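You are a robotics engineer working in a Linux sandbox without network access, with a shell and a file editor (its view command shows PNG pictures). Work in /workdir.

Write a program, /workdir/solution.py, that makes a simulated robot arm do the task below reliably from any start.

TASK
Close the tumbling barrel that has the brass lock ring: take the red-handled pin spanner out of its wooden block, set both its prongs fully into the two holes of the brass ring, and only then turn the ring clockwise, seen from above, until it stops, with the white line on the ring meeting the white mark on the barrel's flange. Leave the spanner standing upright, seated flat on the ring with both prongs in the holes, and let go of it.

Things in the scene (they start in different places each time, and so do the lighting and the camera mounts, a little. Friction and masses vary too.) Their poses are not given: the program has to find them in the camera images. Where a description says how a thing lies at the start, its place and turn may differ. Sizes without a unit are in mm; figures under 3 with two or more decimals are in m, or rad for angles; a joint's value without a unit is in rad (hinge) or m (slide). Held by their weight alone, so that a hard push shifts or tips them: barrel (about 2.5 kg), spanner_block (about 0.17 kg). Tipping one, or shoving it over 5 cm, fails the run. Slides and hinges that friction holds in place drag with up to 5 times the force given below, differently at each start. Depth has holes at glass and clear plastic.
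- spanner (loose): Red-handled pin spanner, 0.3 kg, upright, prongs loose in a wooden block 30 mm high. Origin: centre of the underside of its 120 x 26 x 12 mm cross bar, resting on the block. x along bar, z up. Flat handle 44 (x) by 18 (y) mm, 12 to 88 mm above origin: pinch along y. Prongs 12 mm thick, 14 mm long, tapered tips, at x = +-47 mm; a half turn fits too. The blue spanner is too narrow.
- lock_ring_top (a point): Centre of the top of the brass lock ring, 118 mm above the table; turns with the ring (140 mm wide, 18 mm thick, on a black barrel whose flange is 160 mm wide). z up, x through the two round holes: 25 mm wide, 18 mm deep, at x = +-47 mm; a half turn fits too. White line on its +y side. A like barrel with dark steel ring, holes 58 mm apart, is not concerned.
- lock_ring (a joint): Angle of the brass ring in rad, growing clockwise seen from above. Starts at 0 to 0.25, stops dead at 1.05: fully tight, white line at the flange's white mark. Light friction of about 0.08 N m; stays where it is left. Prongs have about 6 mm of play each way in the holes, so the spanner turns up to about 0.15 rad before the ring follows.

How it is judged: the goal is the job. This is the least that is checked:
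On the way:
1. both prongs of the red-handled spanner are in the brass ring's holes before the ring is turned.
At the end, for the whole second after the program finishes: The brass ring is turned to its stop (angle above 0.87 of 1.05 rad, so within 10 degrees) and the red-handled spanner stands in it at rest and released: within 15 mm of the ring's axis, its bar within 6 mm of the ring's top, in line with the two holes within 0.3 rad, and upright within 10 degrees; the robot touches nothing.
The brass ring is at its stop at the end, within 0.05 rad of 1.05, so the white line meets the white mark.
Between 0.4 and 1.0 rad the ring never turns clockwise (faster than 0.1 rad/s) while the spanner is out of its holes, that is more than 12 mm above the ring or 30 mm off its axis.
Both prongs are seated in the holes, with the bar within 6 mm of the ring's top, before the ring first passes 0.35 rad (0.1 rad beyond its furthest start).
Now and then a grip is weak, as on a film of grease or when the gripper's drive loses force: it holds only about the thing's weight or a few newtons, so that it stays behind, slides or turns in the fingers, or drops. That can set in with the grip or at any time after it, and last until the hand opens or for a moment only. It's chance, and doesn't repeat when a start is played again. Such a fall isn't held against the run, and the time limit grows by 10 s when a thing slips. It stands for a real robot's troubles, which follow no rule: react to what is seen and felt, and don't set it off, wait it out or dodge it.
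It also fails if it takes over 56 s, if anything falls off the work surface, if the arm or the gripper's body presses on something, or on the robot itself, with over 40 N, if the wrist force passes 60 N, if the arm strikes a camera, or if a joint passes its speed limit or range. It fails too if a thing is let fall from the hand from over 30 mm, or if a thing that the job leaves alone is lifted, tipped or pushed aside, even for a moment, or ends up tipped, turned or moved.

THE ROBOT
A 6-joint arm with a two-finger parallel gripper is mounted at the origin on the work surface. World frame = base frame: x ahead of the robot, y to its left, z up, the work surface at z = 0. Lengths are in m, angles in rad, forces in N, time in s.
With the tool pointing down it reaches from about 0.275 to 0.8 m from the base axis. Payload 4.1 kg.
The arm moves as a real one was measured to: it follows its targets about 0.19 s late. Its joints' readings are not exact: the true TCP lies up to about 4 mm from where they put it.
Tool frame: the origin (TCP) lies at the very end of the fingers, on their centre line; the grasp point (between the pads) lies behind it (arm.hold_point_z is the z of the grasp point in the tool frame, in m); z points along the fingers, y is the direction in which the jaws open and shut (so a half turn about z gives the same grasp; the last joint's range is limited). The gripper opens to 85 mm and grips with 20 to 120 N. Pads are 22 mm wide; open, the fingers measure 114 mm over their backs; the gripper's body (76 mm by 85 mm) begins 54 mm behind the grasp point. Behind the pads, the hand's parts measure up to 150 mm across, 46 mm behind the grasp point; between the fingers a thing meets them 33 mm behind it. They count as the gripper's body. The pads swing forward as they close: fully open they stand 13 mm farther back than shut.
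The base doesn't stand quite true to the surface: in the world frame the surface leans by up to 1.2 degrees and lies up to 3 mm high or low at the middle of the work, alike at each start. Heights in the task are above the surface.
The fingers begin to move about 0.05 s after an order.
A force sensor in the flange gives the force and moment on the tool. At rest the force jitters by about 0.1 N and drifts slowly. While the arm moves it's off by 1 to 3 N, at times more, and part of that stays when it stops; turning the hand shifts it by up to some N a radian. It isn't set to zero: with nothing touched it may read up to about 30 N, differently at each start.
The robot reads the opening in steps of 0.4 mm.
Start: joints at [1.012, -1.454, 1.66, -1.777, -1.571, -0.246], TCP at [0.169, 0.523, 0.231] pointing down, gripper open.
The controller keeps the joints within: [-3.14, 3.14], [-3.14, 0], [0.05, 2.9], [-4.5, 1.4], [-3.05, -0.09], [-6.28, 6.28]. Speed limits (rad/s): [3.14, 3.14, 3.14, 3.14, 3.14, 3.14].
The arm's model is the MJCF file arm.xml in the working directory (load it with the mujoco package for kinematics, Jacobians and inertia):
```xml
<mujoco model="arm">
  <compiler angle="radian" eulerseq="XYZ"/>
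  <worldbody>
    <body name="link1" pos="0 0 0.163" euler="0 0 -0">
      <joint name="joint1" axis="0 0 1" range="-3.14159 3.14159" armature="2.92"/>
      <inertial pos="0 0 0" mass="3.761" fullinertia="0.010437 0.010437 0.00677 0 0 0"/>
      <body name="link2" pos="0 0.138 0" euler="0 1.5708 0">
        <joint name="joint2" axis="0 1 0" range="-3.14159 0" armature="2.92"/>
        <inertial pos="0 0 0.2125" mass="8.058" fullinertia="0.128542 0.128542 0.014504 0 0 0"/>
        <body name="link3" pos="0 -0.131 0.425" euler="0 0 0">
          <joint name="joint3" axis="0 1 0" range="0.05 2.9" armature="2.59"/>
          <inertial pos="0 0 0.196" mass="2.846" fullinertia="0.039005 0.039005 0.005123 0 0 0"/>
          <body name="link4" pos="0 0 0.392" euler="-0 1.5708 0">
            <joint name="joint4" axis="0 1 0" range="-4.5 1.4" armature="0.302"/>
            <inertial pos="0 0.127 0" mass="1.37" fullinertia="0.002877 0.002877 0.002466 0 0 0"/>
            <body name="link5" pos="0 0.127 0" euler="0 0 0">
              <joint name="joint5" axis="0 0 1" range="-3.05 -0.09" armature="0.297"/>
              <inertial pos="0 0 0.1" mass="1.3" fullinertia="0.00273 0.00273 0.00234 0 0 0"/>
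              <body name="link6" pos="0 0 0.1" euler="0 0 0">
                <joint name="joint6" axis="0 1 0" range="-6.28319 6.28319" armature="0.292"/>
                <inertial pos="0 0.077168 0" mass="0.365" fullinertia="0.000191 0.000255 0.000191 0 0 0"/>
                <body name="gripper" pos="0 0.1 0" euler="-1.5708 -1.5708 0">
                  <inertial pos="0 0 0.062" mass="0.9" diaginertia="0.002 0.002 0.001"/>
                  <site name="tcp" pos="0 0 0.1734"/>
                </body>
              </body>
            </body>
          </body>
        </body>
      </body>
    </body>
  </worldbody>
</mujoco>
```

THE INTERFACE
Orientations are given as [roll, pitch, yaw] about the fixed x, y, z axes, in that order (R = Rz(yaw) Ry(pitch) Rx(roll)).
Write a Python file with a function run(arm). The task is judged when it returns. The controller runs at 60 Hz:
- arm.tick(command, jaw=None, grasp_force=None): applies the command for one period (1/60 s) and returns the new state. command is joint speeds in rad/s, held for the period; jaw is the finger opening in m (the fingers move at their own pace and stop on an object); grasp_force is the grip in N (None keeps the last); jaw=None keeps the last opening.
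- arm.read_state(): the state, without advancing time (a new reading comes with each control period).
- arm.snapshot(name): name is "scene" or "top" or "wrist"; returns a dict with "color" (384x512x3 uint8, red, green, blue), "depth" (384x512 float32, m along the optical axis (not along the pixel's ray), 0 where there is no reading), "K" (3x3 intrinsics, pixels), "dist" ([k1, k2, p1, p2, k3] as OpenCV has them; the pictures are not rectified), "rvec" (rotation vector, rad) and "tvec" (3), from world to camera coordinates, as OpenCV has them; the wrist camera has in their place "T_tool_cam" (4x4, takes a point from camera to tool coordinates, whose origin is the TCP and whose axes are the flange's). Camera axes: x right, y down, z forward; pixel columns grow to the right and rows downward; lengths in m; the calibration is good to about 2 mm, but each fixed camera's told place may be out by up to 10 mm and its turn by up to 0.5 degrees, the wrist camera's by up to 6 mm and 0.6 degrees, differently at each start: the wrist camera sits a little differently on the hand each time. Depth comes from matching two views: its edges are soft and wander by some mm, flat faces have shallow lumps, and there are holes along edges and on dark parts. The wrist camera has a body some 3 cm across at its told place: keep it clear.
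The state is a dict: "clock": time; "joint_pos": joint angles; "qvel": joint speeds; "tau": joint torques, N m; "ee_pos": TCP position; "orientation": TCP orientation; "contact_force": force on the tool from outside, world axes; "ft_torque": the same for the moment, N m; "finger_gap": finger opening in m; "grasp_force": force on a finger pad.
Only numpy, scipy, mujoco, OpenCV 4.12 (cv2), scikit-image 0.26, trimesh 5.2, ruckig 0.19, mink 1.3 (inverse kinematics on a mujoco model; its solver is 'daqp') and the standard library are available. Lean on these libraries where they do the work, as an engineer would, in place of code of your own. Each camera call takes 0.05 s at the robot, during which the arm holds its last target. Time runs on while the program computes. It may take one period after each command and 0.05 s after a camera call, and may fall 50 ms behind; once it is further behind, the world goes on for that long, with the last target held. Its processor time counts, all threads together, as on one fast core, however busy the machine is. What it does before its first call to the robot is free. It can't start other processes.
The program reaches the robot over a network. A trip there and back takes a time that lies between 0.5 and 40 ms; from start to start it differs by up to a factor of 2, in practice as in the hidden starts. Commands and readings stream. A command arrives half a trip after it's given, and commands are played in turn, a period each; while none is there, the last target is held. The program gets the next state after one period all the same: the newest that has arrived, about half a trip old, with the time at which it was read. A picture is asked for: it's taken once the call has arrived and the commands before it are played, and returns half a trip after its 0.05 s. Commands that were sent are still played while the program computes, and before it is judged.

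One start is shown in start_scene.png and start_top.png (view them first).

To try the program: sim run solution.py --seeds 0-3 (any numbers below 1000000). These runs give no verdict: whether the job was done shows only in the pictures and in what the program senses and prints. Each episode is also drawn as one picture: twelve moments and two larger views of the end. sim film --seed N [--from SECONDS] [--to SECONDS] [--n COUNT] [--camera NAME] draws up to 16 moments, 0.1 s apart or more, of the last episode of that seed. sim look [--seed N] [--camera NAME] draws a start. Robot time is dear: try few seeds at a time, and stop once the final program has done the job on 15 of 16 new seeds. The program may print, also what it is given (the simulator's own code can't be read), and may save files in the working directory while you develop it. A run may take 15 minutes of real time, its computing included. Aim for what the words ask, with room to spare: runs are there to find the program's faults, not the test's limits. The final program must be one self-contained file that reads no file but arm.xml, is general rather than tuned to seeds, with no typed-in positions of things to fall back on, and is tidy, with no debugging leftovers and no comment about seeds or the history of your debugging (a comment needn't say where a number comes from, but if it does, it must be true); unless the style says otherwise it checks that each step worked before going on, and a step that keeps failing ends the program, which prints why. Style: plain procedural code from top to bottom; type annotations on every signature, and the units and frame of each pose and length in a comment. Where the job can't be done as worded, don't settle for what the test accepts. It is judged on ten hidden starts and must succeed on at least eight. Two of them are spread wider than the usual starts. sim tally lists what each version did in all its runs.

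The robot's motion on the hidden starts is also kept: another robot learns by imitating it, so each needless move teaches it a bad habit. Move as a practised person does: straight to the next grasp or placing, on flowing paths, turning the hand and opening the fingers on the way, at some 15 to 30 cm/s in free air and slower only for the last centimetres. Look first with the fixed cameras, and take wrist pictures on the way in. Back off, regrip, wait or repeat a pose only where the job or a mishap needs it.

View /workdir/start_scene.png

View /workdir/start_top.png

```bash
cd /workdir; ls -la; sim --help; cat arm.xml | head -5; nproc; python -V
```

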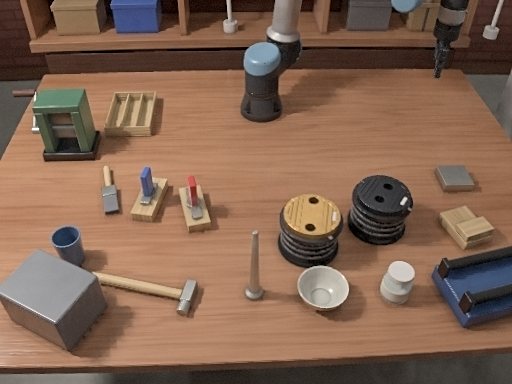

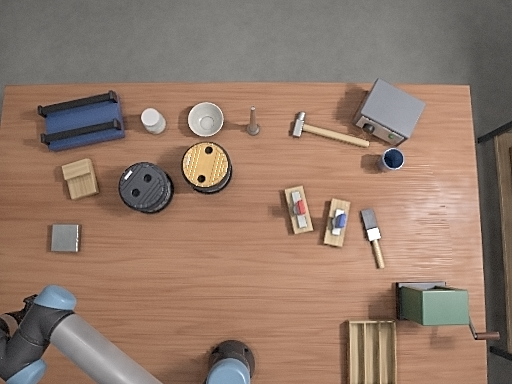

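```text
total 560
drwxr-xr-x  3 agent agent   4096 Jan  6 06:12 .
drwxr-xr-x 23 root  root    4096 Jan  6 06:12 ..
-rw-r--r--  1 agent agent   1908 Jan  1  1970 arm.xml
drwxr-xr-x  2 agent agent   4096 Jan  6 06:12 pics
-rw-r--r--  1 agent agent 273845 Jan  1  1970 start_scene.png
-rw-r--r--  1 agent agent 281199 Jan  1  1970 start_top.png
usage: sim [-h] {run,look,film,tally} ...

positional arguments:
  {run,look,film,tally}

options:
  -h, --help            show this help message and exit
<mujoco model="arm">
  <compiler angle="radian" eulerseq="XYZ"/>
  <worldbody>
    <body name="link1" pos="0 0 0.163" euler="0 0 -0">
      <joint name="joint1" axis="0 0 1" range="-3.14159 3.14159" armature="2.92"/>
4
Python 3.13.15
```

```bash
cd /workdir; for c in run look film tally; do sim $c --help; done; ls pics; sim tally
```

```bash
cd /workdir; for s in 1 2 3 4 5 6; do sim look --seed $s --camera top; done; sim look --seed 1 --camera wrist; ls pics
```

```text
usage: sim run [-h] [--seeds SEEDS] [--film] program

positional arguments:
  program

options:
  -h, --help     show this help message and exit
  --seeds SEEDS
  --film
usage: sim look [-h] [--seed SEED] [--camera CAMERA]

options:
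  -h, --help       show this help message and exit
  --seed SEED
  --camera CAMERA
usage: sim film [-h] [--seed SEED] [--from START] [--to STOP] [--n N]
                [--camera CAMERA]

options:
  -h, --help       show this help message and exit
  --seed SEED
  --from START
  --to STOP
  --n N
  --camera CAMERA
usage: sim tally [-h] [program]

positional arguments:
  program

options:
  -h, --help  show this help message and exit
no runs yet
```

```text
picture: /workdir/pics/look_1.png
picture: /workdir/pics/look_2.png
picture: /workdir/pics/look_3.png
picture: /workdir/pics/look_4.png
picture: /workdir/pics/look_5.png
picture: /workdir/pics/look_6.png
picture: /workdir/pics/look_7.png
look_1.png
look_2.png
look_3.png
look_4.png
look_5.png
look_6.png
look_7.png
```

```bash
cd /workdir; python -c "
import cv2,numpy as np
I=[cv2.imread(f'pics/look_{i}.png') for i in range(1,7)]
print(I[0].shape)
cv2.imwrite('m.png',np.vstack([np.hstack(I[:3]),np.hstack(I[3:])]))"
```

View /workdir/m.png

View /workdir/pics/look_7.png

```text
(384, 512, 3)
```

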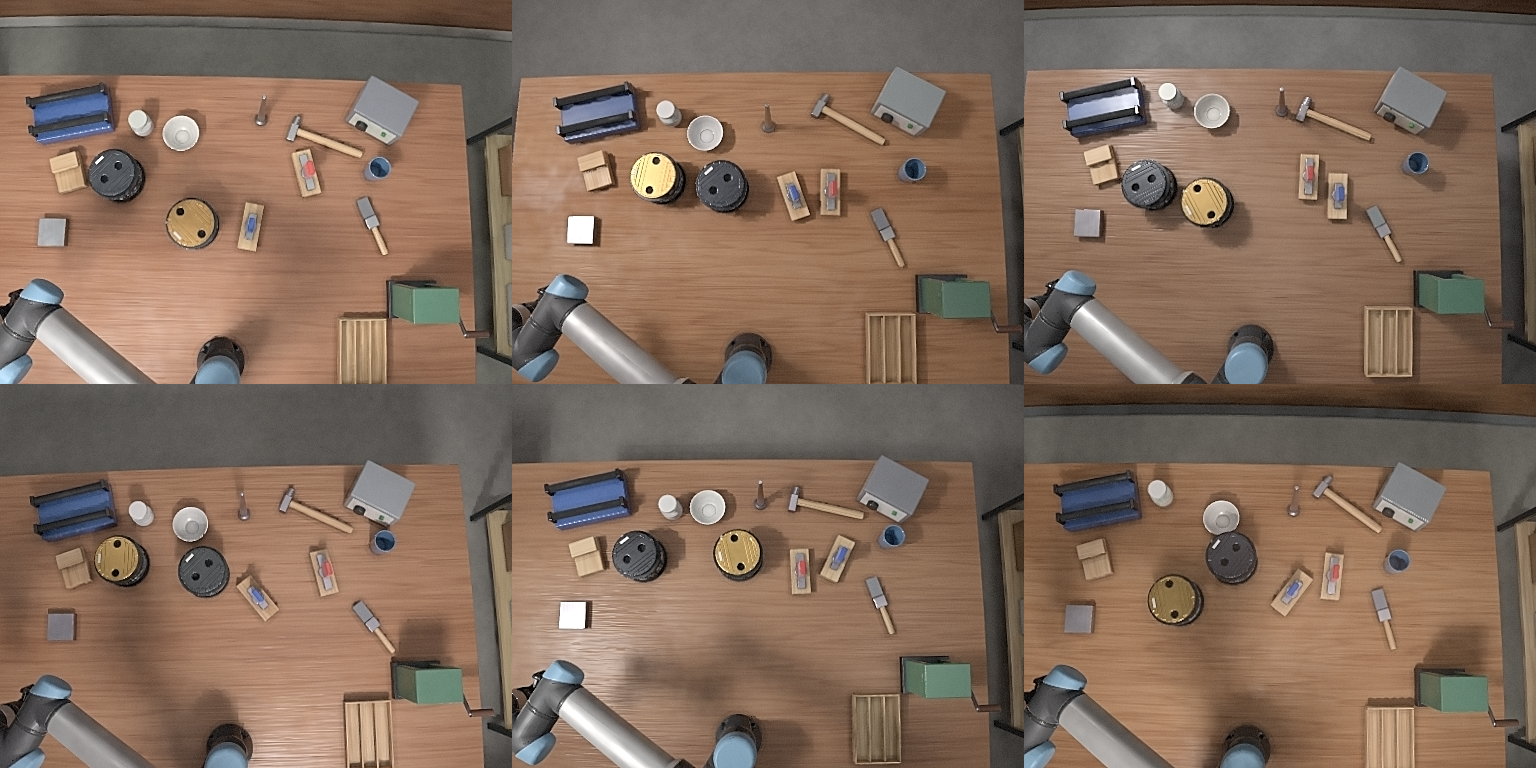

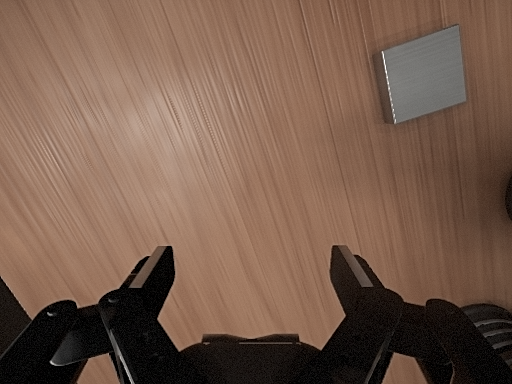

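```bash
cd /workdir; mkdir -p dev data; cat > dev/grab.py <<'E'
import pickle, time, numpy as np
def run(arm):
    d={n:arm.snapshot(n) for n in ("top","scene","wrist")}
    d['s']=arm.read_state()
    import os
    n=len(os.listdir('/workdir/data'))
    pickle.dump(d,open(f'data/g{n}.pkl','wb'))
    np.set_printoptions(precision=4,suppress=True)
    print(arm.hold_point_z, d['s'], [a for a in dir(arm) if not a.startswith('_')])
    for k in ("top","scene","wrist"):
        print(k,{a:b for a,b in d[k].items() if a not in('color','depth')})
E
sim run dev/grab.py --seeds 1-4; ls data pics
```

```text
seed 1: ran (1.48 s)
  peaks (forces smoothed over 0.04 s; joint_speed as a share of its limit): {'wrist_N': 0.02, 'joint_speed': 0.0}
  printed:
    -0.0187 {'clock': 0.1833, 'joint_pos': array([ 1.0119, -1.4535,  1.66  , -1.7773, -1.5708, -0.2461]), 'qvel': array([-0.0011,  0.0004,  0.0005, -0.0004, -0.0006,  0.0049]), 'tau': array([  0.154 , -27.5121, -22.6968,  -2.4858,  -0.0019,   0.026 ]), 'ee_pos': array([0.1693, 0.5233, 0.2313]), 'orientation': array([ 3.1415, -0.    ,  1.2579]), 'contact_force': array([ 0.8324, -5.2145, -2.2516]), 'ft_torque': array([-0.0795,  0.0071, -0.068 ]), 'grasp_force': 0.0, 'finger_gap': 0.0855} ['Unreachable', 'hold_point_z', 'read_state', 'snapshot', 'tick']
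    top {'K': array([[412.2991,   0.    , 253.3883],
           [  0.    , 412.2991, 189.1847],
           [  0.    ,   0.    ,   1.    ]]), 'dist': array([-0.0894,  0.    ,  0.    ,  0.    ,  0.    ]), 'rvec': array([ 2.1773, -2.1411,  0.1958]), 'tvec': array([-0.0933,  0.541 ,  1.291 ])}
    scene {'K': array([[489.1491,   0.    , 253.1954],
           [  0.    , 489.1491, 195.2284],
           [  0.    ,   0.    ,   1.    ]]), 'dist': array([-0.0911,  0.    ,  0.    ,  0.    ,  0.    ]), 'rvec': array([ 1.8226,  1.6974, -0.7274]), 'tvec': array([ 0.055 , -0.3297,  1.7273])}
    wrist {'K': array([[269.3659,   0.    , 254.821 ],
           [  0.    , 269.3659, 190.4814],
           [  0.    ,   0.    ,   1.    ]]), 'dist': array([-0.0068,  0.    ,  0.    ,  0.    ,  0.    ]), 'T_tool_cam': array([[ 0.    , -0.9521, -0.3057,  0.0786],
           [ 1.    , -0.0002,  0.0006, -0.0024],
           [-0.0006, -0.3057,  0.9521, -0.1429],
           [ 0.    ,  0.    ,  0.    ,  1.    ]])}
seed 2: ran (1.49 s)
  peaks (forces smoothed over 0.04 s; joint_speed as a share of its limit): {'wrist_N': 0.02, 'joint_speed': 0.0}
  printed:
    -0.0187 {'clock': 0.1833, 'joint_pos': array([ 1.0119, -1.4535,  1.66  , -1.7774, -1.5708, -0.2461]), 'qvel': array([ 0.0015,  0.0002,  0.0017,  0.0004, -0.0009, -0.0021]), 'tau': array([  0.1336, -27.4872, -22.7166,  -2.5325,   0.0064,   0.0012]), 'ee_pos': array([0.1692, 0.5233, 0.2313]), 'orientation': array([ 3.1416, -0.    ,  1.258 ]), 'contact_force': array([-0.3575, -2.1484, -7.6001]), 'ft_torque': array([ 0.0671,  0.1052, -0.0129]), 'grasp_force': 0.0, 'finger_gap': 0.0855} ['Unreachable', 'hold_point_z', 'read_state', 'snapshot', 'tick']
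    top {'K': array([[412.2991,   0.    , 253.3883],
           [  0.    , 412.2991, 189.1847],
           [  0.    ,   0.    ,   1.    ]]), 'dist': array([-0.0894,  0.    ,  0.    ,  0.    ,  0.    ]), 'rvec': array([ 2.1397, -2.1383,  0.138 ]), 'tvec': array([-0.0521,  0.5398,  1.302 ])}
    scene {'K': array([[489.1491,   0.    , 253.1954],
           [  0.    , 489.1491, 195.2284],
           [  0.    ,   0.    ,   1.    ]]), 'dist': array([-0.0911,  0.    ,  0.    ,  0.    ,  0.    ]), 'rvec': array([ 1.7812,  1.6945, -0.718 ]), 'tvec': array([ 0.0317, -0.2824,  1.7201])}
    wrist {'K': array([[269.3659,   0.    , 254.821 ],
           [  0.    , 269.3659, 190.4814],
           [  0.    ,   0.    ,   1.    ]]), 'dist': array([-0.0068,  0.    ,  0.    ,  0.    ,  0.    ]), 'T_tool_cam': array([[ 0.    , -0.9521, -0.3057,  0.0786],
           [ 1.    , -0.0002,  0.0006, -0.0024],
           [-0.0006, -0.3057,  0.9521, -0.1429],
           [ 0.    ,  0.    ,  0.    ,  1.    ]])}
seed 3: ran (1.49 s)
  peaks (forces smoothed over 0.04 s; joint_speed as a share of its limit): {'wrist_N': 0.02, 'joint_speed': 0.0}
  printed:
    -0.0187 {'clock': 0.1833, 'joint_pos': array([ 1.0119, -1.4536,  1.6601, -1.7773, -1.5707, -0.2461]), 'qvel': array([ 0.003 , -0.0036, -0.0026, -0.0011, -0.0002, -0.0018]), 'tau': array([  0.122 , -27.4988, -22.7084,  -2.5238,   0.0031,  -0.0014]), 'ee_pos': array([0.1692, 0.5233, 0.2313]), 'orientation': array([-3.1415,  0.    ,  1.258 ]), 'contact_force': array([ 2.7156, -0.2547,  0.4511]), 'ft_torque': array([-0.0034, -0.0369, -0.0191]), 'grasp_force': 0.0, 'finger_gap': 0.0855} ['Unreachable', 'hold_point_z', 'read_state', 'snapshot', 'tick']
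    top {'K': array([[412.2991,   0.    , 253.3883],
           [  0.    , 412.2991, 189.1847],
           [  0.    ,   0.    ,   1.    ]]), 'dist': array([-0.0894,  0.    ,  0.    ,  0.    ,  0.    ]), 'rvec': array([ 2.1863, -2.1546,  0.1254]), 'tvec': array([-0.0955,  0.5208,  1.3478])}
    scene {'K': array([[489.1491,   0.    , 253.1954],
           [  0.    , 489.1491, 195.2284],
           [  0.    ,   0.    ,   1.    ]]), 'dist': array([-0.0911,  0.    ,  0.    ,  0.    ,  0.    ]), 'rvec': array([ 1.7816,  1.6995, -0.7522]), 'tvec': array([ 0.0704, -0.2821,  1.7343])}
    wrist {'K': array([[269.3659,   0.    , 254.821 ],
           [  0.    , 269.3659, 190.4814],
           [  0.    ,   0.    ,   1.    ]]), 'dist': array([-0.0068,  0.    ,  0.    ,  0.    ,  0.    ]), 'T_tool_cam': array([[ 0.    , -0.9521, -0.3057,  0.0786],
           [ 1.    , -0.0002,  0.0006, -0.0024],
           [-0.0006, -0.3057,  0.9521, -0.1429],
           [ 0.    ,  0.    ,  0.    ,  1.    ]])}
seed 4: ran (1.48 s)
  peaks (forces smoothed over 0.04 s; joint_speed as a share of its limit): {'wrist_N': 0.02, 'joint_speed': 0.0}
  printed:
    -0.0187 {'clock': 0.1833, 'joint_pos': array([ 1.0119, -1.4534,  1.66  , -1.7773, -1.5708, -0.2461]), 'qvel': array([ 0.0016, -0.0011,  0.0012, -0.0009, -0.003 , -0.0022]), 'tau': array([  0.1497, -27.4962, -22.7241,  -2.5404,   0.0002,  -0.0231]), 'ee_pos': array([0.1692, 0.5233, 0.2312]), 'orientation': array([-3.1416,  0.0001,  1.258 ]), 'contact_force': array([-6.3622, -0.5677, -1.8613]), 'ft_torque': array([ 0.0009,  0.192 , -0.0804]), 'grasp_force': 0.0, 'finger_gap': 0.0855} ['Unreachable', 'hold_point_z', 'read_state', 'snapshot', 'tick']
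    top {'K': array([[412.2991,   0.    , 253.3883],
           [  0.    , 412.2991, 189.1847],
           [  0.    ,   0.    ,   1.    ]]), 'dist': array([-0.0894,  0.    ,  0.    ,  0.    ,  0.    ]), 'rvec': array([ 2.1198, -2.1846,  0.1662]), 'tvec': array([-0.0721,  0.5565,  1.3143])}
    scene {'K': array([[489.1491,   0.    , 253.1954],
           [  0.    , 489.1491, 195.2284],
           [  0.    ,   0.    ,   1.    ]]), 'dist': array([-0.0911,  0.    ,  0.    ,  0.    ,  0.    ]), 'rvec': array([ 1.7395,  1.6839, -0.7619]), 'tvec': array([ 0.0713, -0.2337,  1.7626])}
    wrist {'K': array([[269.3659,   0.    , 254.821 ],
           [  0.    , 269.3659, 190.4814],
           [  0.    ,   0.    ,   1.    ]]), 'dist': array([-0.0068,  0.    ,  0.    ,  0.    ,  0.    ]), 'T_tool_cam': array([[ 0.    , -0.9521, -0.3057,  0.0786],
           [ 1.    , -0.0002,  0.0006, -0.0024],
           [-0.0006, -0.3057,  0.9521, -0.1429],
           [ 0.    ,  0.    ,  0.    ,  1.    ]])}
4 run
data:
g0.pkl
g1.pkl
g2.pkl
g3.pkl

pics:
look_1.png
look_2.png
look_3.png
look_4.png
look_5.png
look_6.png
look_7.png
```

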